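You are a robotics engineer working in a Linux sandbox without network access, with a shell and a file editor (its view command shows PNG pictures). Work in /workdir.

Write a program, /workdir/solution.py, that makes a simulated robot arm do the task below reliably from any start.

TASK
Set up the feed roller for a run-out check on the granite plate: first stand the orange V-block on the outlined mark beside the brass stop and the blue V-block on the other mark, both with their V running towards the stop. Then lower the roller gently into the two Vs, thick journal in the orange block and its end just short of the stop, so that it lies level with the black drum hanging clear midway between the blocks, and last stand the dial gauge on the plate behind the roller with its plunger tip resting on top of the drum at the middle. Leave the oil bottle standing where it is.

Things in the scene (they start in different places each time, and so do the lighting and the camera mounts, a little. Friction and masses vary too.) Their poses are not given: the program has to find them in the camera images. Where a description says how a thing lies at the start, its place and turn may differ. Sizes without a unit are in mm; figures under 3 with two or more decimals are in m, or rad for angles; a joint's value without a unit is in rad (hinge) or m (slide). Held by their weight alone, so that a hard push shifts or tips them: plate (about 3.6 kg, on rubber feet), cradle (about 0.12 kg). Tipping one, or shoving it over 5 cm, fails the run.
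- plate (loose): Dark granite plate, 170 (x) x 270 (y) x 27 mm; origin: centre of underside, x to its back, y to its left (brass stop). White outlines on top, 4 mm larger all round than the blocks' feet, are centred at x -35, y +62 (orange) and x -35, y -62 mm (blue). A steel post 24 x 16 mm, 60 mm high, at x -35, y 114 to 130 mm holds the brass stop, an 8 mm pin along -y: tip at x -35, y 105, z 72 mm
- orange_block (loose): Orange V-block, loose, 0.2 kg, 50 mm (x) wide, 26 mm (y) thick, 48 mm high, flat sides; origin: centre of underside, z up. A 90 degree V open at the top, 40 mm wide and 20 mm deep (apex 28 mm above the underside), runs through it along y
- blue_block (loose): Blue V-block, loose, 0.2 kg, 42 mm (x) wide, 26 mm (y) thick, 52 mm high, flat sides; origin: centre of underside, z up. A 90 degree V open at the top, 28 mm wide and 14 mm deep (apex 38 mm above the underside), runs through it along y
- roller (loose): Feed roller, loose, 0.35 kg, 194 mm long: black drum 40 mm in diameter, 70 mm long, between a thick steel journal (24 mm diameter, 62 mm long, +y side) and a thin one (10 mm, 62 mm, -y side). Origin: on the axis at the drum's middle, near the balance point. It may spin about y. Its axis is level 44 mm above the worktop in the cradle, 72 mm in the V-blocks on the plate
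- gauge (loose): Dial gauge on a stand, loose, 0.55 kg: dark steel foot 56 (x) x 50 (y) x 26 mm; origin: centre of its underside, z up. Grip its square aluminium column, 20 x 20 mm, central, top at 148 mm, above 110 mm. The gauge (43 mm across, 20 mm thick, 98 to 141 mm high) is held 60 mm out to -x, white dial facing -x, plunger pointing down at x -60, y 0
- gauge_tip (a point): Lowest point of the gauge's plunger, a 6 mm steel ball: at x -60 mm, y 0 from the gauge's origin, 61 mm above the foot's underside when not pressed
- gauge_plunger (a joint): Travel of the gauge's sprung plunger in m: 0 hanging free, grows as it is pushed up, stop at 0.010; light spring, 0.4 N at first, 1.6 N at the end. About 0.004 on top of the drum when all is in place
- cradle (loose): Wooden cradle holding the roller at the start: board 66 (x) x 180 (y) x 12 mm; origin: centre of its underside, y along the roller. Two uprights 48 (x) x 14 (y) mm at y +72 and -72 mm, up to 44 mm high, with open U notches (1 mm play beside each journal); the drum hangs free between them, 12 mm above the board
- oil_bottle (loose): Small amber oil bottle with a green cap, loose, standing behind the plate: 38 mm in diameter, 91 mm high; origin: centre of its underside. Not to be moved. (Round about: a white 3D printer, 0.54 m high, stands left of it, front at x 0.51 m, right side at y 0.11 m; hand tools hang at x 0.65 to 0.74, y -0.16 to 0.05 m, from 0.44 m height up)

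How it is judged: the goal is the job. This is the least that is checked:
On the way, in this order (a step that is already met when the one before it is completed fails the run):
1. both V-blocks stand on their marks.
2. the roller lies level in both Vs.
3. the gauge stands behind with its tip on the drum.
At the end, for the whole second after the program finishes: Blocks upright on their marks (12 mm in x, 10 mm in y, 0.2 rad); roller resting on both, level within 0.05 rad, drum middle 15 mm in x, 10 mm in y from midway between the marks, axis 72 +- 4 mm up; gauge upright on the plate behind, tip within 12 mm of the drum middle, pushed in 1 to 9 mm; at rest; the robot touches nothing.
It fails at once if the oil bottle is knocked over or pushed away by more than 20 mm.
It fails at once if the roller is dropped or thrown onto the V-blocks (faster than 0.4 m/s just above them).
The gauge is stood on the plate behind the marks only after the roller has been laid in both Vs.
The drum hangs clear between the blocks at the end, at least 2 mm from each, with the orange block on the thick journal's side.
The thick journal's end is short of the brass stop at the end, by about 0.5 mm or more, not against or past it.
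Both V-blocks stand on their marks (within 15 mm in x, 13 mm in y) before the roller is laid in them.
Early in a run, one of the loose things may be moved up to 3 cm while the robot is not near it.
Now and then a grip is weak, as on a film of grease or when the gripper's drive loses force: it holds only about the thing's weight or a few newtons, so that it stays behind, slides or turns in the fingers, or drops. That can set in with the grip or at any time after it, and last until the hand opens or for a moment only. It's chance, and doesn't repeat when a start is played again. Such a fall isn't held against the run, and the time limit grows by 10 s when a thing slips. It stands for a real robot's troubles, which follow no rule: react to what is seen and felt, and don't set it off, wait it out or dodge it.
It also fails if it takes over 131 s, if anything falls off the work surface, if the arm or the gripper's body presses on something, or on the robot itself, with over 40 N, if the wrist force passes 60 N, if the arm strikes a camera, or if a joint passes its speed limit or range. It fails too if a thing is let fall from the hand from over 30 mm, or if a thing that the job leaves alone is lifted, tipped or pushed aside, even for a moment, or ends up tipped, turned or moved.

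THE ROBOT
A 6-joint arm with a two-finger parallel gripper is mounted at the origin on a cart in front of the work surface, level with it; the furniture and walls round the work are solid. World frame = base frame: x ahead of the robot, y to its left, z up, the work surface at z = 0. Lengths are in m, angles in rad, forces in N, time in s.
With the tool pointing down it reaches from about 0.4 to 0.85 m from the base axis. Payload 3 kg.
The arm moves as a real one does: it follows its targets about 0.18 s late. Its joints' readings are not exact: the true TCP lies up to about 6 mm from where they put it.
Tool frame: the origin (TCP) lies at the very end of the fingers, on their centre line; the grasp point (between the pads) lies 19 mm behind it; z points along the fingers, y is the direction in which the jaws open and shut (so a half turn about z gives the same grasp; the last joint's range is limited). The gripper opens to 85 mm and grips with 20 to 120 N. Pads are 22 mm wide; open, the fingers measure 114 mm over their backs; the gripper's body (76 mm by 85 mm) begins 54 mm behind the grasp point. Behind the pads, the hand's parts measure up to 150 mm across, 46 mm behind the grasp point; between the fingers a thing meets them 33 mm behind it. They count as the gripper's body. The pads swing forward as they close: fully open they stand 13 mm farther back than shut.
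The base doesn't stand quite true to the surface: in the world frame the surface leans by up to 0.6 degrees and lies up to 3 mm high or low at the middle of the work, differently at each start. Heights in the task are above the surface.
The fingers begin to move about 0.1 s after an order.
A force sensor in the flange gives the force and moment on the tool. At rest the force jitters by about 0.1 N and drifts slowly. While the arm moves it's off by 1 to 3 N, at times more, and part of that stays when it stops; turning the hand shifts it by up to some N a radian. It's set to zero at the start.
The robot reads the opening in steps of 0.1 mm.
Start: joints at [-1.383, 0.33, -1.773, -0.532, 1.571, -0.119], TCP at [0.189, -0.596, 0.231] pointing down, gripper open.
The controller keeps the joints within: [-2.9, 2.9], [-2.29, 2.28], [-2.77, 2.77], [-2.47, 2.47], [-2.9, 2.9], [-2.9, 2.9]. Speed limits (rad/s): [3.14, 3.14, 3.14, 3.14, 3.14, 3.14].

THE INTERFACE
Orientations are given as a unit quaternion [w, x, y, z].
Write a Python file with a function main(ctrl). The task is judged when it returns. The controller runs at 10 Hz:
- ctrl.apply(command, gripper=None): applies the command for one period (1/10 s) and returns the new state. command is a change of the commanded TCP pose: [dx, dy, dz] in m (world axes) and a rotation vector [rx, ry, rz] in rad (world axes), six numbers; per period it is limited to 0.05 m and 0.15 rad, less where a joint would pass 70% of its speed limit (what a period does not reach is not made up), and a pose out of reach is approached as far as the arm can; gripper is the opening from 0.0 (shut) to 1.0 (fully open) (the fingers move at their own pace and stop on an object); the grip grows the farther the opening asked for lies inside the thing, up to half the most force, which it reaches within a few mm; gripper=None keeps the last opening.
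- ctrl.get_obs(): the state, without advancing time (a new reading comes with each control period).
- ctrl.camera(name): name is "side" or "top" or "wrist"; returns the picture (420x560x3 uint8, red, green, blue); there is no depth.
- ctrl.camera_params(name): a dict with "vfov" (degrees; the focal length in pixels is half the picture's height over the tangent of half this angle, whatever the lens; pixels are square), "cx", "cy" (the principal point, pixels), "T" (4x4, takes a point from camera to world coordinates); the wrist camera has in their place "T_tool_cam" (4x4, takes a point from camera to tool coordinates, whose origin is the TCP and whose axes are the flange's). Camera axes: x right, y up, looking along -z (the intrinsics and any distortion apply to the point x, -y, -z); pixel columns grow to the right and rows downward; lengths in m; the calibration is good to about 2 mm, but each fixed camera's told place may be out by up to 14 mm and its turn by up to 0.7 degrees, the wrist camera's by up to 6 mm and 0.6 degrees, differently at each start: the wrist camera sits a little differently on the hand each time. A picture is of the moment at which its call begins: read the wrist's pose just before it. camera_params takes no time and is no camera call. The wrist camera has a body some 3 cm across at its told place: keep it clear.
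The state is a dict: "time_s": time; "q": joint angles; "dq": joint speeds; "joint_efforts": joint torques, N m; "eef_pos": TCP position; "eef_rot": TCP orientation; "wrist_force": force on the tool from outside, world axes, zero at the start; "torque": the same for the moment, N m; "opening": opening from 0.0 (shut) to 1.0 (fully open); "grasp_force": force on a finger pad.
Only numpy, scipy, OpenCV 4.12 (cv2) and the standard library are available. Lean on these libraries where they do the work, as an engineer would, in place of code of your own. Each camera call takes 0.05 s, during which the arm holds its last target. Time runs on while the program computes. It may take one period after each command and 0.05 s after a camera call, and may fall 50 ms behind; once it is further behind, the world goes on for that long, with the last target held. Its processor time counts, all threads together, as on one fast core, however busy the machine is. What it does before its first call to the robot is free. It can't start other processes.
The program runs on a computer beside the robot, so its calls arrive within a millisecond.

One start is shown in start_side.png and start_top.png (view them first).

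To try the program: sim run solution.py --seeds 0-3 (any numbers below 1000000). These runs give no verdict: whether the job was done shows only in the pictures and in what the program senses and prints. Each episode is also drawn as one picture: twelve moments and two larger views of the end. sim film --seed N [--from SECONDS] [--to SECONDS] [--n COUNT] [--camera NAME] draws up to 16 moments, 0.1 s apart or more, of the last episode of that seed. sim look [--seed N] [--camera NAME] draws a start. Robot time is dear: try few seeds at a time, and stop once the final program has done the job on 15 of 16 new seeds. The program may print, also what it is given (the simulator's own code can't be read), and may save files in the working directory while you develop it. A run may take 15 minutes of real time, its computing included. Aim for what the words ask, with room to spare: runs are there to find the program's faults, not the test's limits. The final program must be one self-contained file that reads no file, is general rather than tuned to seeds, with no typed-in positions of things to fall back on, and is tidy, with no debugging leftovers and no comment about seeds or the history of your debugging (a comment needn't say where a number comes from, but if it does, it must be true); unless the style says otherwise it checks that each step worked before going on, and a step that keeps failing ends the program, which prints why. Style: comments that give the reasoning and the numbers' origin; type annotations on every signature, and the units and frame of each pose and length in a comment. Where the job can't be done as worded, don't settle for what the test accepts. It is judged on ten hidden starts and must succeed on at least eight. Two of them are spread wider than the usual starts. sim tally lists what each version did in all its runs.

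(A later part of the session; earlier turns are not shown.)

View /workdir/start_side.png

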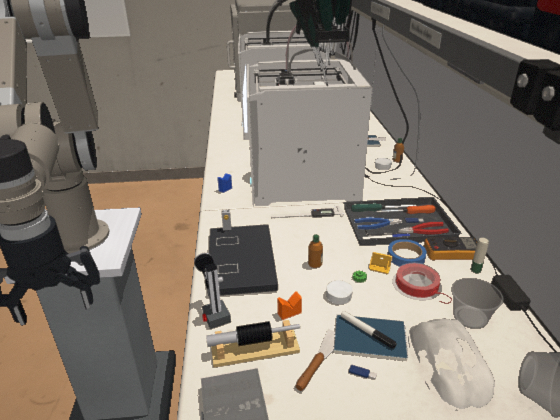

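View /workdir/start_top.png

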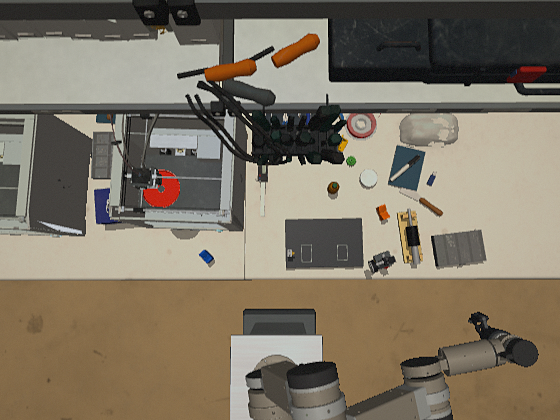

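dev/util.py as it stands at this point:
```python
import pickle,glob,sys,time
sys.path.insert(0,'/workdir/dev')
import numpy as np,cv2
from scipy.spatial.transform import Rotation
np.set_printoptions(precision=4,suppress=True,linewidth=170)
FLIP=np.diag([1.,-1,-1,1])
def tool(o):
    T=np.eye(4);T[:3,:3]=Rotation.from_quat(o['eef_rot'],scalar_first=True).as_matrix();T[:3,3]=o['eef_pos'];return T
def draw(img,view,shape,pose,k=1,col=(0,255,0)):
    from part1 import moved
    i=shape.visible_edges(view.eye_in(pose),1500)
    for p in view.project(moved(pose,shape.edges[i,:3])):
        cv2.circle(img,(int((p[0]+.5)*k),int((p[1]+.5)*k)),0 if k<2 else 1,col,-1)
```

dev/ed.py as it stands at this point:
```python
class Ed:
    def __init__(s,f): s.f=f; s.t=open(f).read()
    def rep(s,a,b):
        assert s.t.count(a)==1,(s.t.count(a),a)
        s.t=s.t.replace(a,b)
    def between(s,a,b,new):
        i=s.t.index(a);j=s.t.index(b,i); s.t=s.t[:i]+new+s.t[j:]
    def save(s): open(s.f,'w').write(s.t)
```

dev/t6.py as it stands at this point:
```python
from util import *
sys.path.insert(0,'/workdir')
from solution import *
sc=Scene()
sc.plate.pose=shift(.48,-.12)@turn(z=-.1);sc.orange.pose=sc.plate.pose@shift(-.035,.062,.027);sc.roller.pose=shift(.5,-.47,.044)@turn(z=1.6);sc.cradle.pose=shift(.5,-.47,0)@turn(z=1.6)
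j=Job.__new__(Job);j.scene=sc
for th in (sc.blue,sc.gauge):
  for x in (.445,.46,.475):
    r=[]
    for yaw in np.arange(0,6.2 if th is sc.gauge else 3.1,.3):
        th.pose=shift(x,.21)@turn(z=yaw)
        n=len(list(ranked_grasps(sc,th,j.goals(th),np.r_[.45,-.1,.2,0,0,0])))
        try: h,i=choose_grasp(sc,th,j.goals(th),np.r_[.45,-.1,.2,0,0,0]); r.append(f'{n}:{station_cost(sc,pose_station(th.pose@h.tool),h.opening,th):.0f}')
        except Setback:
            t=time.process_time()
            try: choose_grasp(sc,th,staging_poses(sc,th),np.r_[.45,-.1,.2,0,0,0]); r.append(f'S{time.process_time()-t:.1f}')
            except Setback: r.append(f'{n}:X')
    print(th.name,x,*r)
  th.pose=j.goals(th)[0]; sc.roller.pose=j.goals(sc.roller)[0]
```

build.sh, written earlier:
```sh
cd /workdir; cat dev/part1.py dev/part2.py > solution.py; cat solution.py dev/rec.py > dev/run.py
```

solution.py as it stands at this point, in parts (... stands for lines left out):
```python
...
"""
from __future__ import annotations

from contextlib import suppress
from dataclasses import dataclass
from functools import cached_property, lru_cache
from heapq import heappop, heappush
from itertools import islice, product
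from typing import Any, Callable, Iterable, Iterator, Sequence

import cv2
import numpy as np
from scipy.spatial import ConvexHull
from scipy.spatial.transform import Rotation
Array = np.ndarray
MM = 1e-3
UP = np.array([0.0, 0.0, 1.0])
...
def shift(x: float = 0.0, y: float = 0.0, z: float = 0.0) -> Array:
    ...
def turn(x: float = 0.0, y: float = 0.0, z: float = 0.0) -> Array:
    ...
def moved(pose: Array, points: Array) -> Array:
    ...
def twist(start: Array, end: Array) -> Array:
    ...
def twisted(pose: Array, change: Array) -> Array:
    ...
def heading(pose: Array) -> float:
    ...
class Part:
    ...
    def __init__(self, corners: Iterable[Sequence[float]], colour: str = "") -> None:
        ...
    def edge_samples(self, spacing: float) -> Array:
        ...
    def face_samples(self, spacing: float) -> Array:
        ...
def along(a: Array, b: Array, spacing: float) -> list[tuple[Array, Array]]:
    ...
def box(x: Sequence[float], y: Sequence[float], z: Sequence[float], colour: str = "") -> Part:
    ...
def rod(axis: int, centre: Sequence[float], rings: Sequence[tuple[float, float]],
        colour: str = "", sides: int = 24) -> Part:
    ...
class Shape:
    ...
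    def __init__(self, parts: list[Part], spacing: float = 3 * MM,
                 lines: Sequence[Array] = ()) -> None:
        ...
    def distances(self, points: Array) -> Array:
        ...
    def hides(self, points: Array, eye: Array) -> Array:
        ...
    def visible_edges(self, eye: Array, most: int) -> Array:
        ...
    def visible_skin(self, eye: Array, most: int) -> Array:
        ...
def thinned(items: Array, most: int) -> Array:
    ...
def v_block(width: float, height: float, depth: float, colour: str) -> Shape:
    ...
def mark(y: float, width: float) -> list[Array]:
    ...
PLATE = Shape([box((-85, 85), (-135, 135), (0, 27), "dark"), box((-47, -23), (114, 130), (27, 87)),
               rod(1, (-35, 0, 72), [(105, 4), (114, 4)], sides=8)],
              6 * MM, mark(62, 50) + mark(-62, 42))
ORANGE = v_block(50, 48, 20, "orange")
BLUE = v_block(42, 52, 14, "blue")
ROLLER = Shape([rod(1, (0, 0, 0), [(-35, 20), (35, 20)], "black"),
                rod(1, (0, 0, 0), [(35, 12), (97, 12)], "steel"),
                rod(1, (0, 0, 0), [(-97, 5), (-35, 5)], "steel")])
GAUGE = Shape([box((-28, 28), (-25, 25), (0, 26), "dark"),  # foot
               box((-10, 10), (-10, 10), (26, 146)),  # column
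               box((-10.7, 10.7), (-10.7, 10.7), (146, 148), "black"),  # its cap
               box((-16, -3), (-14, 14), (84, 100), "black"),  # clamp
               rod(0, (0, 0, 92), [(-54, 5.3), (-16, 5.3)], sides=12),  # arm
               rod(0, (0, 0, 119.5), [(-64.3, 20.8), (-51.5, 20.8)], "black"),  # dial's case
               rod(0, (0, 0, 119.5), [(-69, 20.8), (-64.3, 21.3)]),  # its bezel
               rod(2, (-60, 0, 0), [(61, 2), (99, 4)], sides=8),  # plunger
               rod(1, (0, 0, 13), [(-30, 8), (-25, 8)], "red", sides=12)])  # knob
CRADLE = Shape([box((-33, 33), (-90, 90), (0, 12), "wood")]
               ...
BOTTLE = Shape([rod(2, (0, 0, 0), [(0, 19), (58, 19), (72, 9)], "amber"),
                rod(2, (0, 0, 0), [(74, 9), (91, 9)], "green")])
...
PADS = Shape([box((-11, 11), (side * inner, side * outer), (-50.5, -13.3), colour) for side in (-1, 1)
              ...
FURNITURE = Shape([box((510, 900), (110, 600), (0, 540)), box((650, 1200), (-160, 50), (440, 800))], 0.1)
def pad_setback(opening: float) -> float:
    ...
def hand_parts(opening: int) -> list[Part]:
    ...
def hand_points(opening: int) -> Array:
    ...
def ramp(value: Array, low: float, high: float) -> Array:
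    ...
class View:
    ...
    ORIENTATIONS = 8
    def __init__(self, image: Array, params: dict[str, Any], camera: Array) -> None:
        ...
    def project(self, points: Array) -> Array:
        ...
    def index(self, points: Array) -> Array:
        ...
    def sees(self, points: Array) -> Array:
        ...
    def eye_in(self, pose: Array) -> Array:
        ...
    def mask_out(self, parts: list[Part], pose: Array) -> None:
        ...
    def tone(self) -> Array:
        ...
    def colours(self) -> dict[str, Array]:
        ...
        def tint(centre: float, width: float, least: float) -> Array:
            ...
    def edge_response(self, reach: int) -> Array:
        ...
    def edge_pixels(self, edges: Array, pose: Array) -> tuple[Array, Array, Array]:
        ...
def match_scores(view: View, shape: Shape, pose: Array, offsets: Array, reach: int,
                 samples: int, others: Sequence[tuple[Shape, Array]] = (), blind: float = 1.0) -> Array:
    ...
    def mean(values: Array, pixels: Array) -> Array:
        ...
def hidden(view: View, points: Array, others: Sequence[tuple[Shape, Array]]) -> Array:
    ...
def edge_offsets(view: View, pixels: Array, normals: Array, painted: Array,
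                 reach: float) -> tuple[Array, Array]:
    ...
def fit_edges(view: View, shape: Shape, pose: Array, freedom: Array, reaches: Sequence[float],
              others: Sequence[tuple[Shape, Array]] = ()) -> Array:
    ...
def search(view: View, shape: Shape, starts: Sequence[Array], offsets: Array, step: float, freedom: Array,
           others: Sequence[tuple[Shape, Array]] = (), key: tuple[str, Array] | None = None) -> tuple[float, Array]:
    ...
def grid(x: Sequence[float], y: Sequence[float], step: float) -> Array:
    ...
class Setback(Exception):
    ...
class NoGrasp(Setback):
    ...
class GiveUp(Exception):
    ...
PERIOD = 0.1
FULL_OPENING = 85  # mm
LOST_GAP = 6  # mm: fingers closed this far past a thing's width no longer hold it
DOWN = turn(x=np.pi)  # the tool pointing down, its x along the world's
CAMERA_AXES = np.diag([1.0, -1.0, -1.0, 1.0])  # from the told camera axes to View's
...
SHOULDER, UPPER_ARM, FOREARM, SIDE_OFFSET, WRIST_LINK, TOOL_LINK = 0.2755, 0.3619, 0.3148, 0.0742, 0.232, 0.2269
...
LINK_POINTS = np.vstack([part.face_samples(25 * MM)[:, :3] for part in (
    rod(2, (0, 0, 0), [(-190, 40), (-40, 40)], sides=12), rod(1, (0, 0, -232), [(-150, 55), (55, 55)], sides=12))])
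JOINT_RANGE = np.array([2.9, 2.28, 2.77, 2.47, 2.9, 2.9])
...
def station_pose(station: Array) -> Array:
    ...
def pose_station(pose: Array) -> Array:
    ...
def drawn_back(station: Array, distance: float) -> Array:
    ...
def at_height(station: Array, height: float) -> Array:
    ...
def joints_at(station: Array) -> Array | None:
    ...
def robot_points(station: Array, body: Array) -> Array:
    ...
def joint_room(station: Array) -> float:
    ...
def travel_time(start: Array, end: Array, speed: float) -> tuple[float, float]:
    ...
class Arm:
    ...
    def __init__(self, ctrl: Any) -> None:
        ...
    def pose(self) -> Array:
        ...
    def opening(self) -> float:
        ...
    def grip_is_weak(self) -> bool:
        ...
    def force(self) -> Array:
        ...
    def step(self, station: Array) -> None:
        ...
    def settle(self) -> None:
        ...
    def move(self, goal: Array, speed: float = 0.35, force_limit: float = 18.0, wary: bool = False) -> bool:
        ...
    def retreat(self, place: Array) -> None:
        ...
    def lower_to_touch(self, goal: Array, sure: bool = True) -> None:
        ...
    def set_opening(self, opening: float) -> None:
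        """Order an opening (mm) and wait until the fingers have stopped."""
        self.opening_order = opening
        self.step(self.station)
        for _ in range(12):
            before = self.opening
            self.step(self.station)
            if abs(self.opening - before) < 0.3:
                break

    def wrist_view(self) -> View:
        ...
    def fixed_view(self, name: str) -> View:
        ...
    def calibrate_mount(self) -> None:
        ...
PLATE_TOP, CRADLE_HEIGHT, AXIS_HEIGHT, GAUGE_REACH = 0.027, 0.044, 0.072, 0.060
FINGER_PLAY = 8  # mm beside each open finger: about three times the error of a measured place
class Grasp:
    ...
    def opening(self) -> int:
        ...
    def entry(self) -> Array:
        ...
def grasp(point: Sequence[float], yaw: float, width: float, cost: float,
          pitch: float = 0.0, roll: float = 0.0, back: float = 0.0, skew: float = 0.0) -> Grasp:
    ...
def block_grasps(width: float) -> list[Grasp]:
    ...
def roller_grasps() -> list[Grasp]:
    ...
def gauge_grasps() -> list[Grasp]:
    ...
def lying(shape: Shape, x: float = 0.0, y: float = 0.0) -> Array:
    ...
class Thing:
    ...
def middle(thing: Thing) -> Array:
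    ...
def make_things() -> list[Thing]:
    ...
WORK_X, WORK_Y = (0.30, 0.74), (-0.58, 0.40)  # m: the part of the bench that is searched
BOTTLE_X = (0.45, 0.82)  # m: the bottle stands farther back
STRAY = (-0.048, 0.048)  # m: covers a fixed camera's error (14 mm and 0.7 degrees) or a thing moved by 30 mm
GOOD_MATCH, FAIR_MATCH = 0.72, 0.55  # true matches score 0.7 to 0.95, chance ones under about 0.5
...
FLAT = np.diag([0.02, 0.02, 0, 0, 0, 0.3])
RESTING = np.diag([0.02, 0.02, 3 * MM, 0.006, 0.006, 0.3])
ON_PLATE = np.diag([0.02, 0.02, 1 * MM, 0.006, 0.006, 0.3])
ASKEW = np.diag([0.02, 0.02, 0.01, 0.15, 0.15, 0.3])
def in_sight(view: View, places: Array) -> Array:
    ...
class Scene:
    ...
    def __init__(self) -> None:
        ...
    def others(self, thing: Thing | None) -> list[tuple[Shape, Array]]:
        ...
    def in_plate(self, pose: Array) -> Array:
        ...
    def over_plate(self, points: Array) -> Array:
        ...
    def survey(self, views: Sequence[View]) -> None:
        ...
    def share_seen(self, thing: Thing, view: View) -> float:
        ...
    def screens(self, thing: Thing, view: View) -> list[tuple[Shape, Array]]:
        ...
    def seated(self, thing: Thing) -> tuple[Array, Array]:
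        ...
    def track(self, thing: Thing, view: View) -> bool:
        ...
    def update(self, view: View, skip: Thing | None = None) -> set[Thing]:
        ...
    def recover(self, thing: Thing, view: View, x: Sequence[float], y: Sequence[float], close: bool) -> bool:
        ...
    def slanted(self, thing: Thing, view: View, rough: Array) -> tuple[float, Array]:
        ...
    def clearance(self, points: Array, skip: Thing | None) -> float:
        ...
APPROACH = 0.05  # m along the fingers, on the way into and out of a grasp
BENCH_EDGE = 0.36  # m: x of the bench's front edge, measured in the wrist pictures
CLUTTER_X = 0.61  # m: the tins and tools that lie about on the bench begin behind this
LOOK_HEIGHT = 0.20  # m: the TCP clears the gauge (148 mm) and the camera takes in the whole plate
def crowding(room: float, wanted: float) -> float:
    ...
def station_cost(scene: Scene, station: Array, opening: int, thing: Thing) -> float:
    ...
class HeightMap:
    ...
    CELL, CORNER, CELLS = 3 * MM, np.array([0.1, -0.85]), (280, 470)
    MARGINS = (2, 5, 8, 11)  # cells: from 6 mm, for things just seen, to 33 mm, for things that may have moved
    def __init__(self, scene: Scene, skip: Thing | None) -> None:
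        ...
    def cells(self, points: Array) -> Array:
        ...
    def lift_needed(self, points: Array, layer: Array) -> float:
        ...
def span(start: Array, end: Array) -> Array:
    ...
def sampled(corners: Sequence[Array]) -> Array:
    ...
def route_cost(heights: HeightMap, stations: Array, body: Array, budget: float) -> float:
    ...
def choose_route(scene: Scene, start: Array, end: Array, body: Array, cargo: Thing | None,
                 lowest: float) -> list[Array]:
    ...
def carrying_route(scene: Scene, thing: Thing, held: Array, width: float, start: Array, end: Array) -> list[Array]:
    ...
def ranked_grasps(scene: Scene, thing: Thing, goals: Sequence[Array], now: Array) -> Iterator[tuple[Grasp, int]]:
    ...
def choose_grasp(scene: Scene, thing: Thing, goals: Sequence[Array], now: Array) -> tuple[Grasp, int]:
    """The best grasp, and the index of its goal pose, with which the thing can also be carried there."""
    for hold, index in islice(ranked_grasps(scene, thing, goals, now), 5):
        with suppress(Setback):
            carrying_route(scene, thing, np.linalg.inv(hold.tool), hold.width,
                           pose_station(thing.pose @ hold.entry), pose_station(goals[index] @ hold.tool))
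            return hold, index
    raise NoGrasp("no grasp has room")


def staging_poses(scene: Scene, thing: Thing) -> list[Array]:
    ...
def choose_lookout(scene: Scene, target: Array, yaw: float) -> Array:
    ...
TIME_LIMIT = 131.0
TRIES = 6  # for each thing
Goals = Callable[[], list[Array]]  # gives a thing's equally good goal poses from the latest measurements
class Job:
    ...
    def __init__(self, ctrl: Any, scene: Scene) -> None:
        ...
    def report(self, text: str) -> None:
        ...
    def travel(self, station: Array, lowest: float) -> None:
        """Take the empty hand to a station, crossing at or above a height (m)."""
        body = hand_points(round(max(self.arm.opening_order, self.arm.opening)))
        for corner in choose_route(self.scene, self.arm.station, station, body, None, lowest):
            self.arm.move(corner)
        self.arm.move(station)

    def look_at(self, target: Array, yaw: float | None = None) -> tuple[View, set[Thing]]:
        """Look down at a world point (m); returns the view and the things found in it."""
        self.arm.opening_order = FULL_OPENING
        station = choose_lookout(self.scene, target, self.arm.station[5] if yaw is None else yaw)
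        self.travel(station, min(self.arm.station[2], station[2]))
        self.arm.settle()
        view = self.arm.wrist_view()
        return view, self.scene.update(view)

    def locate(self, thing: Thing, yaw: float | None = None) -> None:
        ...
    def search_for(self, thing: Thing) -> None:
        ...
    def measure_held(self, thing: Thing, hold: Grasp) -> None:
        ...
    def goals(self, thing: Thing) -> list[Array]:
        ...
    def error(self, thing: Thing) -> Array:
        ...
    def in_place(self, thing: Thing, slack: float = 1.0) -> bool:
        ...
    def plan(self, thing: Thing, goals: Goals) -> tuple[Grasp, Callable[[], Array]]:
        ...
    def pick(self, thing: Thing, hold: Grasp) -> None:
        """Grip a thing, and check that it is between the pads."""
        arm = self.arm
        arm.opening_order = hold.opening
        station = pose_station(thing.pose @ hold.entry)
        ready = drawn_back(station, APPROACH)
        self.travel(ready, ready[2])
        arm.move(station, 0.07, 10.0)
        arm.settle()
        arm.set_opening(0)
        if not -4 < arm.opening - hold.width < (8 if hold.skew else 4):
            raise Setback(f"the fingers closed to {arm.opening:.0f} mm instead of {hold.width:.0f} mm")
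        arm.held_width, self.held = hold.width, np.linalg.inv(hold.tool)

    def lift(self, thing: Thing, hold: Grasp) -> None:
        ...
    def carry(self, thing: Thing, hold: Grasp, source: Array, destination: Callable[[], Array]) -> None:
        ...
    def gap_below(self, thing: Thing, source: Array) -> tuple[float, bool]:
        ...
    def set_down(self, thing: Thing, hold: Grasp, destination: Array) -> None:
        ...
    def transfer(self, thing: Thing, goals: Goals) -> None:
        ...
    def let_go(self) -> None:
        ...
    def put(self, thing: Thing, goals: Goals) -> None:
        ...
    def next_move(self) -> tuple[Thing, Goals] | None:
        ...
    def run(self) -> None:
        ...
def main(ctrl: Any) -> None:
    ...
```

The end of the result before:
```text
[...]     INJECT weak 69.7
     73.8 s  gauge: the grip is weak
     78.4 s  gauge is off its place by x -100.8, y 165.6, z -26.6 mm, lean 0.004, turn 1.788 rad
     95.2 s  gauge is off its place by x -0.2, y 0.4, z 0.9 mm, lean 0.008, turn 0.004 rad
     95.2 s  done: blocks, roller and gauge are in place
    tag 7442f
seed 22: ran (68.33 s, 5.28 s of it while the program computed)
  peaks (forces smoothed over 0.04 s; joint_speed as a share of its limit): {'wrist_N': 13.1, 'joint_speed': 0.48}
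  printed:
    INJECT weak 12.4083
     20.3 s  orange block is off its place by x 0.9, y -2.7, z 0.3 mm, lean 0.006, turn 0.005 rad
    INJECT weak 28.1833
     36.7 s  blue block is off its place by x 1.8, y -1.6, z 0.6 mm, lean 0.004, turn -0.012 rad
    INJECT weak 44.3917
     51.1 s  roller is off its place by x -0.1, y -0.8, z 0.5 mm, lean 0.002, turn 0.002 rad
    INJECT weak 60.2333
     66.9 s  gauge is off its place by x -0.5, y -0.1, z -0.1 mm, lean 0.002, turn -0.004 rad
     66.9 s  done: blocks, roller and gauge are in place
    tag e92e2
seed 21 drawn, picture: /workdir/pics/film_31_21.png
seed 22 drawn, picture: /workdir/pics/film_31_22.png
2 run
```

```bash
cd /workdir; cat > dev/replay.py <<'E'
from util import *
sys.path.insert(0,'/workdir')
import solution as S
from solution import *
def state(tag,t):
    log,IM,EV=pickle.load(open(f'dev/data/r_{tag}.pkl','rb')); sc=Scene()
    for e in EV:
        if e[0]=='search' and e[3]>.7 and IM[e[1]][1]['time_s']<=t and e[2]!='PADS':
            [x for x in sc.things if x.shape is getattr(S,e[2])][0].pose=e[4]
    o=[l[2] for l in log if l[2]['time_s']<=t][-1]
    j=Job.__new__(Job);j.scene=sc
    return sc,j,pose_station(tool(o))
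E
cat > dev/t10.py <<'E'
from replay import *
sc,j,now=state('7442f',60.45); th=sc.gauge; print(now,th.pose[:3,3],heading(th.pose))
h,i=choose_grasp(sc,th,j.goals(th),now); st=drawn_back(pose_station(th.pose@h.entry),APPROACH); print(h.cost,st,joints_at(st),joints_at(now))
rc=S.route_cost
def dbg(heights,stations,body,budget):
    r=[(FURNITURE.distances(robot_points(s,body)).min(),joint_room(s),heights.lift_needed(robot_points(s,body)[None,len(body):],np.ones(1,int))) for s in stations]
    c=rc(heights,stations,body,budget);print(len(stations),stations[:,2].max().round(3),np.min(r,0)[:2],np.max(r,0)[2].round(3),c);return c
S.route_cost=dbg
try: print(choose_route(sc,now,st,hand_points(85),None,st[2]))
except Setback as e: print(e)
sc,j,now=state('dabf6',24); th=sc.blue; S.route_cost=rc; print(th.pose[:3,3])
for h,i in ranked_grasps(sc,th,j.goals(th),now):
    a,b=pose_station(th.pose@h.entry),pose_station(j.goals(th)[i]@h.tool)
    try: r=len(carrying_route(sc,th,np.linalg.inv(h.tool),h.width,a,b))
    except Setback: r='X'
    print(h.width,round(h.cost,1),h.skew,a,b[3:],joint_room(a),r)
E
python3 dev/t10.py | cut -c1-180 | awk 'NR<12||NR>45'
```

```text
[ 0.3706  0.1489  0.2355  0.0008 -0.0013  1.9639] [0.4322 0.2087 0.0056] 1.962105618752321
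0.0 [ 0.4319  0.2086  0.1696 -0.0018  0.      1.9621] [ 0.2946  0.1025 -2.3324 -0.8659  1.5709 -1.6675] [ 0.1944 -0.3155 -2.4079 -0.5206  1.5719 -1.7695]
7 0.236 [0.0012 0.3621] -0.337 inf
8 0.236 [0.0012 0.3621] -0.337 inf
8 0.236 [0.0012 0.3621] -0.337 inf
8 0.236 [0.0012 0.3621] -0.337 inf
9 0.236 [0.0012 0.343 ] -0.337 inf
9 0.236 [0.0012 0.3416] -0.337 inf
9 0.236 [0.0012 0.3402] -0.337 inf
8 0.236 [0.0012 0.3621] -0.337 inf
8 0.236 [0.0012 0.3621] -0.337 inf
18 0.236 [-0.0287  0.3621] -0.282 inf
18 0.236 [-0.0287  0.3621] -0.282 inf
18 0.236 [-0.049   0.3621] -0.229 inf
18 0.236 [-0.0489  0.3621] -0.229 inf
18 0.236 [-0.0489  0.3621] -0.229 inf
19 0.236 [-0.0209  0.3621] -0.337 inf
19 0.236 [-0.0209  0.3621] -0.337 inf
19 0.236 [-0.0208  0.3621] -0.337 inf
24 0.236 [0.0012 0.2478] -0.337 inf
40 0.236 [0.0012 0.2657] -0.337 inf
no route has room
[0.4513 0.2435 0.    ]
42 6.3 -0.25 [ 0.455   0.2437  0.0124 -0.      0.2     3.1872] [-0.0015  0.1992  1.4436] 0.0826181733540925 3
42 7.1 -0.25 [ 0.4587  0.2438  0.0135 -0.      0.4     3.1872] [-0.0015  0.3992  1.4435] 0.09212311778081883 3
42 5.5 -0.25 [ 0.4513  0.2435  0.012  -0.      0.      3.1872] [-0.0015 -0.0008  1.4438] 0.06238954176909983 3
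42 6.3 -0.25 [ 0.455   0.2437  0.0124 -0.      0.2     3.1872] [ 0.0015  0.2008 -1.6977] 0.0826181733540925 3
42 7.1 -0.25 [ 0.4587  0.2438  0.0135 -0.      0.4     3.1872] [ 0.0015  0.4008 -1.6975] 0.09212311778081883 X
42 5.5 -0.25 [ 0.4513  0.2435  0.012  -0.      0.      3.1872] [ 0.0015  0.0008 -1.6978] 0.06238954176909983 4
42 7.1 -0.25 [ 0.4587  0.2438  0.0135 -0.     -0.4     0.0456] [-0.0015 -0.4008  1.4441] 0.17763344275520332 3
42 7.1 -0.25 [ 0.4587  0.2438  0.0135 -0.     -0.4     0.0456] [ 0.0015 -0.3992 -1.6981] 0.17763344275520332 3
26 5.6 0 [ 0.452   0.2411  0.0294 -0.      1.      1.8664] [ 0.001   0.9985 -0.1266] 0.801073091617307 X
26 6.6 0.25 [ 0.4551  0.2372  0.0135 -0.      0.4     2.1164] [ 0.0009  0.3985 -0.1269] 0.4821558505396393 3
26 4.9 0 [ 0.4537  0.2354  0.0256 -0.      1.      1.8664] [ 0.001   0.9985 -0.1266] 0.786663824925137 X
26 6.6 0.25 [ 0.4551  0.2372  0.0135 -0.     -0.4    -1.0252] [-0.0009 -0.3985 -3.2685] 0.4821558505396397 3
26 4.1 0 [ 0.4534  0.2366  0.024  -0.      0.8     1.8664] [ 0.0009  0.7985 -0.1267] 0.6754669592218878 X
26 4.8 0 [ 0.4519  0.2414  0.0289 -0.      0.8     1.8664] [ 0.0009  0.7985 -0.1267] 0.6844597300920738 X
26 6.6 0.25 [ 0.4551  0.2372  0.0135 -0.     -0.4    -1.0252] [ 0.0009 -0.4015 -0.1272] 0.4821558505396397 2
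26 4.0 0 [ 0.4559  0.2282  0.0207 -0.      1.      1.8664] [ 0.001   0.9985 -0.1266] 0.7689327805623365 X
26 6.6 0.25 [ 0.4551  0.2372  0.0135 -0.      0.4     2.1164] [-0.0009  0.4015 -3.2688] 0.4821558505396393 3
26 3.2 0 [ 0.4552  0.2305  0.0178 -0.      0.8     1.8664] [ 0.0009  0.7985 -0.1267] 0.6647961428738021 X
```

```bash
cd /workdir; python3 - <<'E'
import sys;sys.path.insert(0,'dev')
from ed import Ed
e=Ed('dev/part2.py')
e.between('    for hold, index in islice(','    raise NoGrasp','''    tried = set()
    for hold, index in ranked_grasps(scene, thing, goals, now):
        attitude = (index, *hold.entry[:3, :3].round(2).ravel())
        if attitude in tried:  # a grasp that differs only in depth would fare no better
            continue
        with suppress(Setback):
            carrying_route(scene, thing, np.linalg.inv(hold.tool), hold.width,
                           pose_station(thing.pose @ hold.entry), pose_station(goals[index] @ hold.tool))
            return hold, index
        tried.add(attitude)
        if len(tried) == 8:  # each costs up to half a second
            break
''')
e.rep('body = hand_points(round(max(self.arm.opening_order, self.arm.opening)))','body = hand_points(round(self.arm.opening))')
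e.rep('''        self.arm.opening_order = FULL_OPENING
        station = choose''','''        station = choose''')
e.rep('''station[2]))
        self.arm.settle()
        view''','''station[2]))
        self.arm.set_opening(FULL_OPENING)  # only now, as the way here may have been narrow
        self.arm.settle()
        view''')
e.rep('        arm.opening_order = hold.opening\n','        arm.set_opening(hold.opening)\n')
e.rep('''            if abs(self.opening - before) < 0.3:''','''            if abs(self.opening - before) < 0.3 or abs(self.opening - opening) < 0.5:''')
e.save()
e=Ed('dev/part1.py'); e.rep('islice, product','product'); e.save()
E
sh dev/build.sh; OMP_NUM_THREADS=1 python3 dev/t6.py; sed -n '/^# -* the scene/,$p' solution.py
```

```text
blue block 0.445 20:2 56:1 70:0 76:0 54:0 24:0 32:8 46:1 56:0 54:0 37:0
blue block 0.46 14:4 6:inf 38:1 45:0 29:0 12:0 6:inf 20:6 24:0 22:0 12:0
blue block 0.475 6:4 0:X 0:X 20:8 18:1 6:0 4:inf S1.4 8:inf 10:0 6:0
gauge 0.445 13:0 18:4 24:0 29:0 25:0 15:0 8:3 12:15 22:X 16:X 6:X 12:X 20:X 28:X 24:0 18:0 10:0 16:0 26:0 29:0 33:0
gauge 0.46 10:1 5:7 13:2 18:0 12:0 9:0 5:6 8:X 9:X 6:X 3:X 2:X 11:X 16:X 15:X 11:0 5:3 4:inf 15:0 15:0 11:0
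gauge 0.475 7:2 1:X 2:X 5:X 7:0 7:0 3:inf 2:X 0:X 1:X 1:X 1:X 0:X 4:X 10:X 7:X 4:6 0:X 2:X 5:X 7:X
# ---------------------------------------------------------------- the scene

WORK_X, WORK_Y = (0.30, 0.74), (-0.58, 0.40)  # m: the part of the bench that is searched
BOTTLE_X = (0.45, 0.82)  # m: the bottle stands farther back
STRAY = (-0.048, 0.048)  # m: covers a fixed camera's error (14 mm and 0.7 degrees) or a thing moved by 30 mm
GOOD_MATCH, FAIR_MATCH = 0.72, 0.55  # true matches score 0.7 to 0.95, chance ones under about 0.5
# One-sigma errors (world twists) of a first guess at a thing that rests on a surface.
FLAT = np.diag([0.02, 0.02, 0, 0, 0, 0.3])
RESTING = np.diag([0.02, 0.02, 3 * MM, 0.006, 0.006, 0.3])
ON_PLATE = np.diag([0.02, 0.02, 1 * MM, 0.006, 0.006, 0.3])
ASKEW = np.diag([0.02, 0.02, 0.01, 0.15, 0.15, 0.3])


def in_sight(view: View, places: Array) -> Array:
    """Those of the places on the bench (m, world) that the furniture neither covers nor hides."""
    return places[~FURNITURE.hides(places + 0.02 * UP, view.camera[:3, 3])]


class Scene:
    """Where the things are, kept up to date from pictures."""

    def __init__(self) -> None:
        self.things = make_things()
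        self.plate, self.orange, self.blue, self.roller, self.cradle, self.gauge, self.bottle = self.things

    def others(self, thing: Thing | None) -> list[tuple[Shape, Array]]:
        """Shape and pose of every located thing but this one."""
        return [(other.shape, other.pose) for other in self.things if other is not thing and other.pose is not None]

    def in_plate(self, pose: Array) -> Array:
        """A pose in the plate's frame."""
        return np.linalg.inv(self.plate.pose) @ pose

    def over_plate(self, points: Array) -> Array:
        """Which world points lie over the plate."""
        return (np.abs(moved(np.linalg.inv(self.plate.pose), points)[:, :2]) < (0.085, 0.135)).all(1)

    def survey(self, views: Sequence[View]) -> None:
        """First rough poses, from the two fixed cameras."""
        starts = [turn(z=yaw) for yaw in self.plate.yaws]
        found = [search(view, PLATE, starts, in_sight(view, grid(WORK_X, WORK_Y, 0.012)), 0.012, FLAT, key=self.plate.key)
                 for view in views]
        if max(score for score, _ in found) < FAIR_MATCH:
            raise GiveUp("the plate can't be found")
        self.plate.pose = max(found, key=lambda item: item[0])[1]
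        if np.linalg.norm(twist(found[0][1], found[1][1])[:3]) < 0.12:
            # Both cameras are told a little wrong; they are made to agree on the mean of their plates.
            self.plate.pose = twisted(found[0][1], twist(found[0][1], found[1][1]) / 2)
            for view, (_, pose) in zip(views, found):
                view.camera = self.plate.pose @ np.linalg.inv(pose) @ view.camera
        for thing in (self.orange, self.blue, self.roller, self.gauge, self.bottle):
            places = grid(BOTTLE_X if thing is self.bottle else WORK_X, WORK_Y, 5 * MM)
            places = places[~self.over_plate(places)]
            starts = [turn(z=yaw) @ thing.rests[0] for yaw in thing.yaws]
            best = 1.5 * FAIR_MATCH
            for view, witness in (views, views[::-1]):
                score, pose = search(view, thing.shape, starts, in_sight(view, places), 5 * MM, FLAT, key=thing.key)
                # Clutter may resemble a thing from one side, but hardly from both.
                near = grid((-0.025, 0.025), (-0.025, 0.025), 5 * MM)
                total = 1.2 * score + 0.8 * search(witness, thing.shape, [pose], near, 5 * MM, FLAT)[0]
                if score > FAIR_MATCH - 0.1 and total > best:
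                    best, thing.pose = total, pose
                if best > 2 * GOOD_MATCH:
                    break
            if thing.pose is None and thing is not self.bottle:  # a hidden bottle is left to the wrist camera
                raise GiveUp(f"the {thing.name} can't be found")
            thing.home = thing.pose
        self.cradle.pose = shift(z=-CRADLE_HEIGHT) @ self.roller.pose

    def share_seen(self, thing: Thing, view: View) -> float:
        """The share of a thing's edges that should be in plain sight."""
        points = moved(thing.pose, thing.shape.edges[thing.shape.visible_edges(view.eye_in(thing.pose), 120), :3])
        seen = view.sees(points)
        return float((~hidden(view, points[seen], self.screens(thing, view))).sum() / len(points))

    def screens(self, thing: Thing, view: View) -> list[tuple[Shape, Array]]:
        """The other things that hide some of this one."""
        points = moved(thing.pose, thinned(thing.shape.edges, 60)[:, :3])
        return [other for other in self.others(thing) if hidden(view, points, [other]).any()]

    def seated(self, thing: Thing) -> tuple[Array, Array]:
        """The thing's pose with a small lean and a small gap to the bench or the plate taken out,
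        so that errors don't add up from look to look, and how far that pose may be off."""
        pose = thing.pose
        axis = pose[:3, np.abs(pose[2, :3]).argmax()]
        lean = np.cross(axis * np.sign(axis[2]), UP)
        if np.linalg.norm(lean) < 0.06:
            pose = twisted(pose, np.r_[0, 0, 0, lean])
        on_plate = thing is not self.plate and self.over_plate(middle(thing)[None])[0]
        gap = moved(pose, thing.shape.corners)[:, 2].min() - self.plate.pose[2, 3] - PLATE_TOP * on_plate
        if thing is self.plate or abs(gap) > 8 * MM:
            return pose, RESTING
        return shift(z=-gap) @ pose, ON_PLATE if on_plate else RESTING

    def track(self, thing: Thing, view: View) -> bool:
        """Find a thing near where it was last known, in a wrist view; tells whether it was found."""
        share = self.share_seen(thing, view)
        if share < 0.4:
            return False
        screens = self.screens(thing, view)
        guess, freedom = self.seated(thing)
        score, pose = 0.0, guess
        if thing.seen_close:
            near = (-6 * MM, 6 * MM)
            score, pose = search(view, thing.shape, [guess], grid(near, near, 2 * MM), 2 * MM, freedom, screens)
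        if score < GOOD_MATCH:
            yaws = np.arange(-0.4, 0.41, 0.1) if len(thing.yaws) > 1 else [0.0]
            starts = [twisted(guess, np.r_[0, 0, 0, 0, 0, yaw]) for yaw in yaws]
            wide = search(view, thing.shape, starts, grid(STRAY, STRAY, 4 * MM), 4 * MM, freedom, screens)
            if wide[0] > score + 0.08:
                score, pose = wide
        if score < FAIR_MATCH:
            return False
        change = np.linalg.norm(pose[:3, 3] - thing.pose[:3, 3])
        # A glimpse of part of a thing doesn't replace a good measurement that it agrees with.
        if share > 0.65 or not thing.seen_close or (change > 5 * MM and score > GOOD_MATCH):
            thing.pose, thing.seen_close = pose, True
        return True

    def update(self, view: View, skip: Thing | None = None) -> set[Thing]:
        """Track all things in a wrist view, tall ones first as they hide the others."""
        if self.bottle.pose is None:
            self.recover(self.bottle, view, BOTTLE_X, WORK_Y, close=True)
        order = (self.gauge, self.bottle, self.roller, self.orange, self.blue, self.plate, self.cradle)
        return {thing for thing in order if thing is not skip and thing.pose is not None and self.track(thing, view)}

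    def recover(self, thing: Thing, view: View, x: Sequence[float], y: Sequence[float], close: bool) -> bool:
        """Look for a thing, lying any way up, within world ranges (m); tells whether it was found."""
        places = in_sight(view, grid(x, y, 5 * MM))
        places[:, 2] = self.plate.pose[2, 3] + PLATE_TOP * self.over_plate(places)
        best = (0.0, thing.pose)
        for rest in thing.rests:
            starts = [turn(z=yaw) @ rest for yaw in thing.yaws]
            found = search(view, thing.shape, starts, places, 5 * MM, RESTING if close else FLAT, key=thing.key)
            best = max(best, found, key=lambda item: item[0])
            if best[0] > 0.85:
                break
        if close and 0.4 < best[0] < 0.85 and thing.grasps:
            best = max(best, self.slanted(thing, view, best[1]), key=lambda item: item[0])
        if best[0] < FAIR_MATCH + 0.07:
            return False
        thing.pose, thing.seen_close = best[1], close
        return True

    def slanted(self, thing: Thing, view: View, rough: Array) -> tuple[float, Array]:
        """Best match (score, pose) of a thing that leans on something, near a rough pose."""
        corners = moved(rough, thing.shape.corners)
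        near = grid((-0.02, 0.02), (-0.02, 0.02), 5 * MM) + np.r_[corners.mean(0)[:2], corners[:, 2].min() + 5 * MM]
        found = [search(view, thing.shape, [rough], grid((-0.01, 0.01), (-0.01, 0.01), 5 * MM), 5 * MM, ASKEW)]
        for x, y in ((0.4, 0), (0.8, 0), (1.2, 0), (0, 0.4), (0, 0.8), (0, 1.2)):
            if thing is not self.roller or 0 < x < 0.5:
                starts = [turn(z=heading(rough) + quarter * np.pi / 2 + extra) @ lying(thing.shape, x, y)
                          for quarter, extra in product(range(4), (-0.2, 0, 0.2))]
                found.append(search(view, thing.shape, starts, near, 5 * MM, ASKEW))
        score, pose = max(found, key=lambda item: item[0])
        return score - 0.04, pose  # more freedom always fits a little better

    def clearance(self, points: Array, skip: Thing | None) -> float:
        """The least distance (m, at most 0.05) of world points from the furniture and other things."""
        least = min(0.05, FURNITURE.distances(points).min())
        for shape, pose in self.others(skip):
            corners = moved(pose, shape.corners)
            near = points[((points > corners.min(0) - 0.05) & (points < corners.max(0) + 0.05)).all(1)]
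            if len(near):
                least = min(least, shape.distances((near - pose[:3, 3]) @ pose[:3, :3]).min())
        return float(least)


# ---------------------------------------------------------------- planning

APPROACH = 0.05  # m along the fingers, on the way into and out of a grasp
BENCH_EDGE = 0.36  # m: x of the bench's front edge, measured in the wrist pictures
CLUTTER_X = 0.61  # m: the tins and tools that lie about on the bench begin behind this
LOOK_HEIGHT = 0.20  # m: the TCP clears the gauge (148 mm) and the camera takes in the whole plate


def crowding(room: float, wanted: float) -> float:
    """Cost, in seconds of travel, of having less room than wanted (both m); 30 s at none."""
    return 30 * max(0.0, 1 - room / wanted) ** 2


def station_cost(scene: Scene, station: Array, opening: int, thing: Thing) -> float:
    """Cost of gripping or releasing a thing at a station; infinite if it can't be done."""
    way = [station, drawn_back(station, APPROACH / 2), drawn_back(station, APPROACH)]
    joints = min(joint_room(point) for point in way)
    if joints < 0.01:
        return np.inf
    points = np.vstack([robot_points(point, hand_points(opening)) for point in way])
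    room = min(scene.clearance(points, thing), points[:, 2].min() - scene.plate.pose[2, 3] + 2 * MM)
    return crowding(room, 12 * MM) + crowding(joints, 0.15) / 3 if room > 1.5 * MM else np.inf


class HeightMap:
    """The top of whatever stands on each cell of the bench, widened by each of several margins."""

    CELL, CORNER, CELLS = 3 * MM, np.array([0.1, -0.85]), (280, 470)
    MARGINS = (2, 5, 8, 11)  # cells: from 6 mm, for things just seen, to 33 mm, for things that may have moved

    def __init__(self, scene: Scene, skip: Thing | None) -> None:
        tops = np.full(self.CELLS, scene.plate.pose[2, 3], np.float32)
        solids = [moved(pose, part.corners) for shape, pose in scene.others(skip) for part in shape.parts]
        for corners in sorted(solids, key=lambda solid: solid[:, 2].max()):
            outline = cv2.convexHull(np.ascontiguousarray(self.cells(corners)[:, ::-1]))
            cv2.fillConvexPoly(tops, outline, float(corners[:, 2].max()))
        self.layers = np.array([cv2.dilate(tops, cv2.getStructuringElement(cv2.MORPH_ELLIPSE, (2 * margin + 1,) * 2))
                                for margin in self.MARGINS])

    def cells(self, points: Array) -> Array:
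        """Row and column of world points."""
        return np.clip((points[..., :2] - self.CORNER) / self.CELL + 0.5, 0, np.subtract(self.CELLS, 1)).astype(np.int32)

    def lift_needed(self, points: Array, layer: Array) -> float:
        """How far (m) world points (stations, n, 3) must rise to clear the given layer at each station."""
        cells = self.cells(points)
        return float((self.layers[layer[:, None], cells[..., 0], cells[..., 1]] - points[..., 2]).max())


def span(start: Array, end: Array) -> Array:
    """About how far the hand's outer parts move between stations, m."""
    change = end - start
    return np.linalg.norm(change[..., :3], axis=-1) + 0.1 * np.linalg.norm(change[..., 3:], axis=-1)


def sampled(corners: Sequence[Array]) -> Array:
    """Stations about 20 mm apart along straight legs between corners."""
    return np.vstack([np.linspace(a, b, 2 + int(span(a, b) / 0.02)) for a, b in zip(corners, corners[1:])])


def route_cost(heights: HeightMap, stations: Array, body: Array, budget: float) -> float:
    """Cost of passing close to the furniture; infinite if over budget, or if the arm can't follow."""
    rooms = []
    for station in stations:
        points = robot_points(station, body)
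        rooms.append(FURNITURE.distances(points).min())
        if rooms[-1] < 1.5 * MM or crowding(rooms[-1], 0.025) > budget or joint_room(station) < 0.02:
            return np.inf
        if heights.lift_needed(points[None, len(body):], np.ones(1, int)) > -0.01:  # the link, when it leans
            return np.inf
    if min(rooms) < min(8 * MM, rooms[0] - MM, rooms[-1] - MM):  # closer than it has to be
        return np.inf
    return float(np.mean([crowding(room, 0.04) for room in rooms]) + crowding(min(rooms), 0.025))


def choose_route(scene: Scene, start: Array, end: Array, body: Array, cargo: Thing | None,
                 lowest: float) -> list[Array]:
    """Stations that lead up from start and across to above end, at or above the height `lowest` (m).

    `body` holds the points (m, tool frame) that must stay clear. Low routes are preferred,
    above all with a cargo, so that a thing that slips has only a short way to fall."""
    heights = HeightMap(scene, cargo)
    first, last = at_height(start, 0), at_height(end, 0)
    across = np.r_[np.cross(UP, (last - first)[:3]), 0, 0, 0]
< truncated lines 259-403 >
....set_opening(FULL_OPENING)  # only now, as the way here may have been narrow
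        self.arm.settle()
        view = self.arm.wrist_view()
        return view, self.scene.update(view)

    def locate(self, thing: Thing, yaw: float | None = None) -> None:
        """Measure a thing with the wrist camera, searching for it if it is not where it was."""
        if thing in self.look_at(middle(thing), yaw)[1]:
            return
        self.search_for(thing)

    def search_for(self, thing: Thing) -> None:
        """Find a thing that has fallen or strayed: close by first, then with the fixed cameras."""
        self.arm.move(at_height(self.arm.station, max(self.arm.station[2], LOOK_HEIGHT + 0.02)))
        for last in (False, True):
            x, y, _ = target = middle(thing)
            thing.pose, guess = None, thing.pose
            try:
                view, _ = self.look_at(np.r_[x, y, np.clip(target[2], 0.065, 0.09)])
            finally:
                thing.pose = guess
            if self.scene.recover(thing, view, (x - 0.14, x + 0.14), (y - 0.14, y + 0.14), close=True):
                self.scene.update(view, skip=thing)
                return
            if last:
                break
            aside = np.r_[0.33, -0.52, 0.26, 0, 0, np.clip(self.arm.station[5], -3, 1)]  # out of the cameras' way
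            self.travel(aside, LOOK_HEIGHT)
            if not any(self.scene.recover(thing, self.arm.fixed_view(name), (BENCH_EDGE, 0.70), WORK_Y, close=False)
                       for name in ("top", "side")):
                break
        raise Setback(f"the {thing.name} can't be found")

    def measure_held(self, thing: Thing, hold: Grasp) -> None:
        """Stand still and see how the thing sits in the hand, as it may have slid or turned."""
        self.arm.settle()
        view, tool = self.arm.wrist_view(), self.arm.pose
        x, y, z = tool[:3, :3].T
        expected = tool @ self.held
        pivot = moved(tool, -0.019 * UP)
        # Between the pads it can only slide in their plane and swing about the jaws' axis;
        # gripped askew, it may also be anywhere between jammed on its edges and square.
        spins = np.linspace(-1, 1, 7) * hold.skew if hold.skew else [0.0]
        freedom = np.array([np.r_[4 * MM * x, 0, 0, 0], np.r_[3 * MM * z, 0, 0, 0], np.r_[0.5 * MM * y, 0, 0, 0],
                            np.r_[0, 0, 0, expected[:3, 2] * (0.05 if hold.skew else 0.005)],
                            0.05 * np.r_[np.cross(y, expected[:3, 3] - pivot), y]])
        starts = [expected @ turn(z=spin) for spin in spins]
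        slides = grid((-3 * MM, 3 * MM), (-3 * MM, 3 * MM), 1.5 * MM)[:, :2] @ np.array([x, z])
        score, pose = search(view, thing.shape, starts, slides, 1.5 * MM, freedom)
        if abs(twist(expected, pose)[3:] @ y) < 0.04:  # within the noise: it has not swung
            score, pose = search(view, thing.shape, starts, slides, 1.5 * MM, freedom[:-1])
        slides = grid((-0.021, 0.021), (-0.006, 0.03), 3 * MM)[:, :2] @ np.array([x, z])
        starts = [shift(*pivot) @ turn(*swing * y) @ shift(*-pivot) @ expected for swing in np.arange(-0.8, 0.81, 0.08)]
        wide = search(view, thing.shape, starts, slides, 3 * MM, freedom)
        if wide[0] > max(score + 0.04, FAIR_MATCH):
            score, pose = wide
        self.held_seen = score > FAIR_MATCH
        thing.pose = pose if self.held_seen else expected
        self.held = np.linalg.inv(tool) @ thing.pose
        view.mask_out(thing.shape.parts, thing.pose)
        self.scene.update(view, skip=thing)

    # ---- where things belong

    def goals(self, thing: Thing) -> list[Array]:
        """The equally good final poses of a thing, from the latest measurements."""
        scene = self.scene
        if thing is scene.roller:
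            # In line with the two Vs and midway between them, but never nearer than 6 mm to the stop.
            orange, blue = (scene.in_plate(block.pose)[:3, 3] for block in (scene.orange, scene.blue))
            x, y, _ = (orange + blue) / 2
            skew = np.arctan2(blue[0] - orange[0], orange[1] - blue[1])
            return [scene.plate.pose @ shift(x, min(y, 2 * MM), AXIS_HEIGHT) @ turn(z=skew)]
        if thing is scene.gauge:
            x, y, _ = scene.in_plate(scene.roller.pose)[:3, 3]
            return [scene.plate.pose @ shift(x + GAUGE_REACH, y, PLATE_TOP)]
        spot = scene.plate.pose @ shift(-0.035, 0.062 if thing is scene.orange else -0.062, PLATE_TOP)
        return [spot, spot @ turn(z=np.pi)]

    def error(self, thing: Thing) -> Array:
        """How far a thing is from its goal: x, y, z (m, plate axes), lean and turn (rad)."""
        pose = self.scene.in_plate(thing.pose)
        goal = min((self.scene.in_plate(goal) for goal in self.goals(thing)), key=lambda goal: -goal[:3, 1] @ pose[:3, 1])
        point = np.array([-GAUGE_REACH, 0, 0]) if thing is self.scene.gauge else np.zeros(3)
        lean = abs(np.arcsin(pose[2, 1])) if thing is self.scene.roller else np.arccos(min(pose[2, 2], 1))
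        return np.r_[moved(pose, point) - moved(goal, point), lean, heading(np.linalg.inv(goal) @ pose)]

    def in_place(self, thing: Thing, slack: float = 1.0) -> bool:
        """Whether a thing is within about half the task's tolerances, times `slack`."""
        height = 3 * MM if thing is self.scene.roller else 6 * MM  # a flat foot's height needs no close check
        return bool((np.abs(self.error(thing)) < slack * np.array([5 * MM, 4.5 * MM, height, 0.03, 0.09])).all())

    # ---- handling

    def plan(self, thing: Thing, goals: Goals) -> tuple[Grasp, Callable[[], Array]]:
        """Measure a thing from above; returns a grasp and a function that gives the pose to take it to."""
        arm, scene = self.arm, self.scene
        # Looking with the hand turned as for the grasp cancels most of the camera's error.
        likely = next(ranked_grasps(scene, thing, goals(), arm.station), None)
        self.locate(thing, pose_station(thing.pose @ likely[0].entry)[5] if likely else None)
        try:
            hold, index = choose_grasp(scene, thing, goals(), arm.station)
            return hold, lambda: goals()[index]
        except NoGrasp:
            if thing is scene.roller:  # it would roll away on the bench
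                raise
        self.report(f"{thing.name}: no single grasp will do, so it is put down on the way")
        stages = staging_poses(scene, thing)
        hold, index = choose_grasp(scene, thing, stages, arm.station)
        return hold, lambda: stages[index]

    def pick(self, thing: Thing, hold: Grasp) -> None:
        """Grip a thing, and check that it is between the pads."""
        arm = self.arm
        arm.set_opening(hold.opening)
        station = pose_station(thing.pose @ hold.entry)
        ready = drawn_back(station, APPROACH)
        self.travel(ready, ready[2])
        arm.move(station, 0.07, 10.0)
        arm.settle()
        arm.set_opening(0)
        if not -4 < arm.opening - hold.width < (8 if hold.skew else 4):
            raise Setback(f"the fingers closed to {arm.opening:.0f} mm instead of {hold.width:.0f} mm")
        arm.held_width, self.held = hold.width, np.linalg.inv(hold.tool)

    def lift(self, thing: Thing, hold: Grasp) -> None:
        """Lift a gripped thing a little, and check that it has come along."""
        arm = self.arm
        arm.move(at_height(arm.station, arm.station[2] + 0.012), 0.06)
        self.measure_held(thing, hold)
        slip = twist(np.eye(4), self.held @ hold.tool)
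        if arm.grip_is_weak or np.linalg.norm(slip[:3]) > 7 * MM or abs(slip[4]) > 0.15:
            raise Setback("the grip is weak")

    def carry(self, thing: Thing, hold: Grasp, source: Array, destination: Callable[[], Array]) -> None:
        """Bring the held thing from its source pose to above its destination, minding the grip."""
        arm, wary, arrived = self.arm, True, False
        while not arrived:
            goal = pose_station(destination() @ np.linalg.inv(self.held))
            route = carrying_route(self.scene, thing, self.held, hold.width, arm.station, goal)
            arrived = all(arm.move(corner, 0.25, wary=wary) for corner in route)
            self.measure_held(thing, hold)  # if it has slid, the next route allows for that
            if arm.grip_is_weak and not arrived:
                if self.gap_below(thing, source)[1]:
                    raise Setback("the grip is weak")
                wary = False  # there is nowhere safer to go than on

    def gap_below(self, thing: Thing, source: Array) -> tuple[float, bool]:
        """How far (m) the held thing can sink, and whether it would then stand safely."""
        points, origin = (moved(pose, thing.shape.edges[:, :3]) for pose in (thing.pose, source))
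        if np.linalg.norm((points - origin).mean(0)[:2]) < 0.01:
            return points[:, 2].min() - origin[:, 2].min(), True
        heights = HeightMap(self.scene, thing)
        hand = moved(self.arm.pose, hand_points(FULL_OPENING))
        gap = -heights.lift_needed(np.vstack([points, hand])[None], np.zeros(1, int))
        cells = heights.cells(points)
        ground = heights.layers[:2, cells[:, 0], cells[:, 1]]
        flat = np.ptp(ground) < MM and abs(points[:, 2].min() - gap - ground.min()) < 2 * MM
        in_strip = BENCH_EDGE + 0.01 < points[:, 0].min() and points[:, 0].max() < CLUTTER_X
        return gap, flat and in_strip and thing is not self.scene.roller and thing.pose[2, 2] > 0.98

    def set_down(self, thing: Thing, hold: Grasp, destination: Array) -> None:
        """Line the held thing up over its destination pose and lower it until it rests."""
        arm = self.arm
        goal = pose_station(destination @ np.linalg.inv(self.held))
        if station_cost(self.scene, goal, hold.opening, thing) == np.inf:
            raise Setback("there is no room to set it down")
        arm.move(at_height(goal, max(arm.station[2], goal[2] + 0.01)), 0.1)
        arm.settle()
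        arm.lower_to_touch(goal, self.held_seen)

    def transfer(self, thing: Thing, goals: Goals) -> None:
        """Take a thing to one of its goal poses; after a setback it is put down where it is."""
        arm = self.arm
        hold, destination = self.plan(thing, goals)
        self.pick(thing, hold)
        source = thing.pose
        try:
            self.lift(thing, hold)
            self.carry(thing, hold, source, destination)
            self.set_down(thing, hold, destination())
        except Setback:
            thing.pose = arm.pose @ self.held
            if arm.opening > hold.width - LOST_GAP:
                self.measure_held(thing, hold)
                gap = max(self.gap_below(thing, source)[0], 0)
                arm.lower_to_touch(at_height(arm.station, arm.station[2] - gap), self.held_seen)
            raise
        thing.pose = destination()

    def let_go(self) -> None:
        """Open the fingers a little, if they are closed, and draw them back."""
        arm = self.arm
        width, arm.held_width = max(arm.opening, arm.held_width or 0), None
        if arm.opening_order == 0:
            arm.set_opening(min(width + 2 * FINGER_PLAY, FULL_OPENING))
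        arm.move(drawn_back(arm.station, APPROACH), 0.2)

    def put(self, thing: Thing, goals: Goals) -> None:
        """One try at moving a thing, ending with a look at where it really is."""
        try:
            self.transfer(thing, goals)
        except Setback as setback:
            self.report(f"{thing.name}: {setback}")
            if self.arm.opening_order < FULL_OPENING:
                self.let_go()
            self.search_for(thing)
            return
        self.let_go()
        target = middle(thing)
        if thing is not self.scene.gauge and self.scene.over_plate(target[None])[0]:
            target = (target + moved(self.scene.plate.pose, np.array([-0.02, 0, PLATE_TOP]))) / 2  # both marks in view
        if thing not in self.look_at(target)[1]:
            self.search_for(thing)

    def next_move(self) -> tuple[Thing, Goals] | None:
        """The thing to move next and its goals, or None when the job is done."""
        scene = self.scene
        # Short of time, or once a later thing is set up, only a real fault is worth another try.
        hurried = self.arm.state["time_s"] > TIME_LIMIT - 35
        wrong = [thing for thing, later in ((scene.orange, scene.roller), (scene.blue, scene.roller),
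                                            (scene.roller, scene.gauge), (scene.gauge, None))
                 if not self.in_place(thing, 1.6 if hurried or (later and self.in_place(later, 1.6)) else 1.0)]
        if not wrong:
            return None
        on_plate = [thing for thing in scene.things if thing.grasps and scene.over_plate(middle(thing)[None])[0]]
        # After a mishap, later things are first taken off the plate, to keep the task's order.
        if wrong[0] is not scene.gauge and scene.gauge in on_plate:
            return scene.gauge, lambda: [scene.gauge.home]
        if wrong[0] in (scene.orange, scene.blue) and scene.roller in on_plate:
            return scene.roller, lambda: [scene.cradle.pose @ shift(z=CRADLE_HEIGHT)]
        thing = scene.blue if scene.blue in wrong and scene.blue in on_plate else wrong[0]
        return thing, lambda: self.goals(thing)

    def run(self) -> None:
        """Find the things, then move whichever is next until all are in place."""
        arm, scene = self.arm, self.scene
        arm.calibrate_mount()
        scene.survey([arm.fixed_view("top"), arm.fixed_view("side")])
        rough = scene.plate.pose
        self.look_at(middle(scene.roller))  # it lies on the way
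        self.locate(scene.plate, 0.0)
        # What the fixed cameras got wrong about the plate, they got wrong about the rest too.
        for thing in scene.things:
            if thing.pose is not None and not thing.seen_close:
                thing.pose = shift(*(scene.plate.pose - rough)[:3, 3]) @ thing.pose
        tries = dict.fromkeys(scene.things, 0)
        while move := self.next_move():
            thing, goals = move
            tries[thing] += 1
            if tries[thing] > TRIES:
                raise GiveUp(f"the {thing.name} is not in place after {TRIES} tries")
            try:
                self.put(thing, goals)
            except Setback as setback:
                self.report(f"{thing.name}: {setback}")
                continue
            x, y, z, lean, skew = self.error(thing)
            self.report(f"{thing.name} is off its place by x {x / MM:.1f}, y {y / MM:.1f}, z {z / MM:.1f} mm, "
                        f"lean {lean:.3f}, turn {skew:.3f} rad")
        self.report("done: blocks, roller and gauge are in place")


def main(ctrl: Any) -> None:
    """Do the job, or print why not."""
    scene = Scene()
    try:
        Job(ctrl, scene).run()
    except (GiveUp, Setback) as failure:
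        print(f"stopped: {failure}")
```

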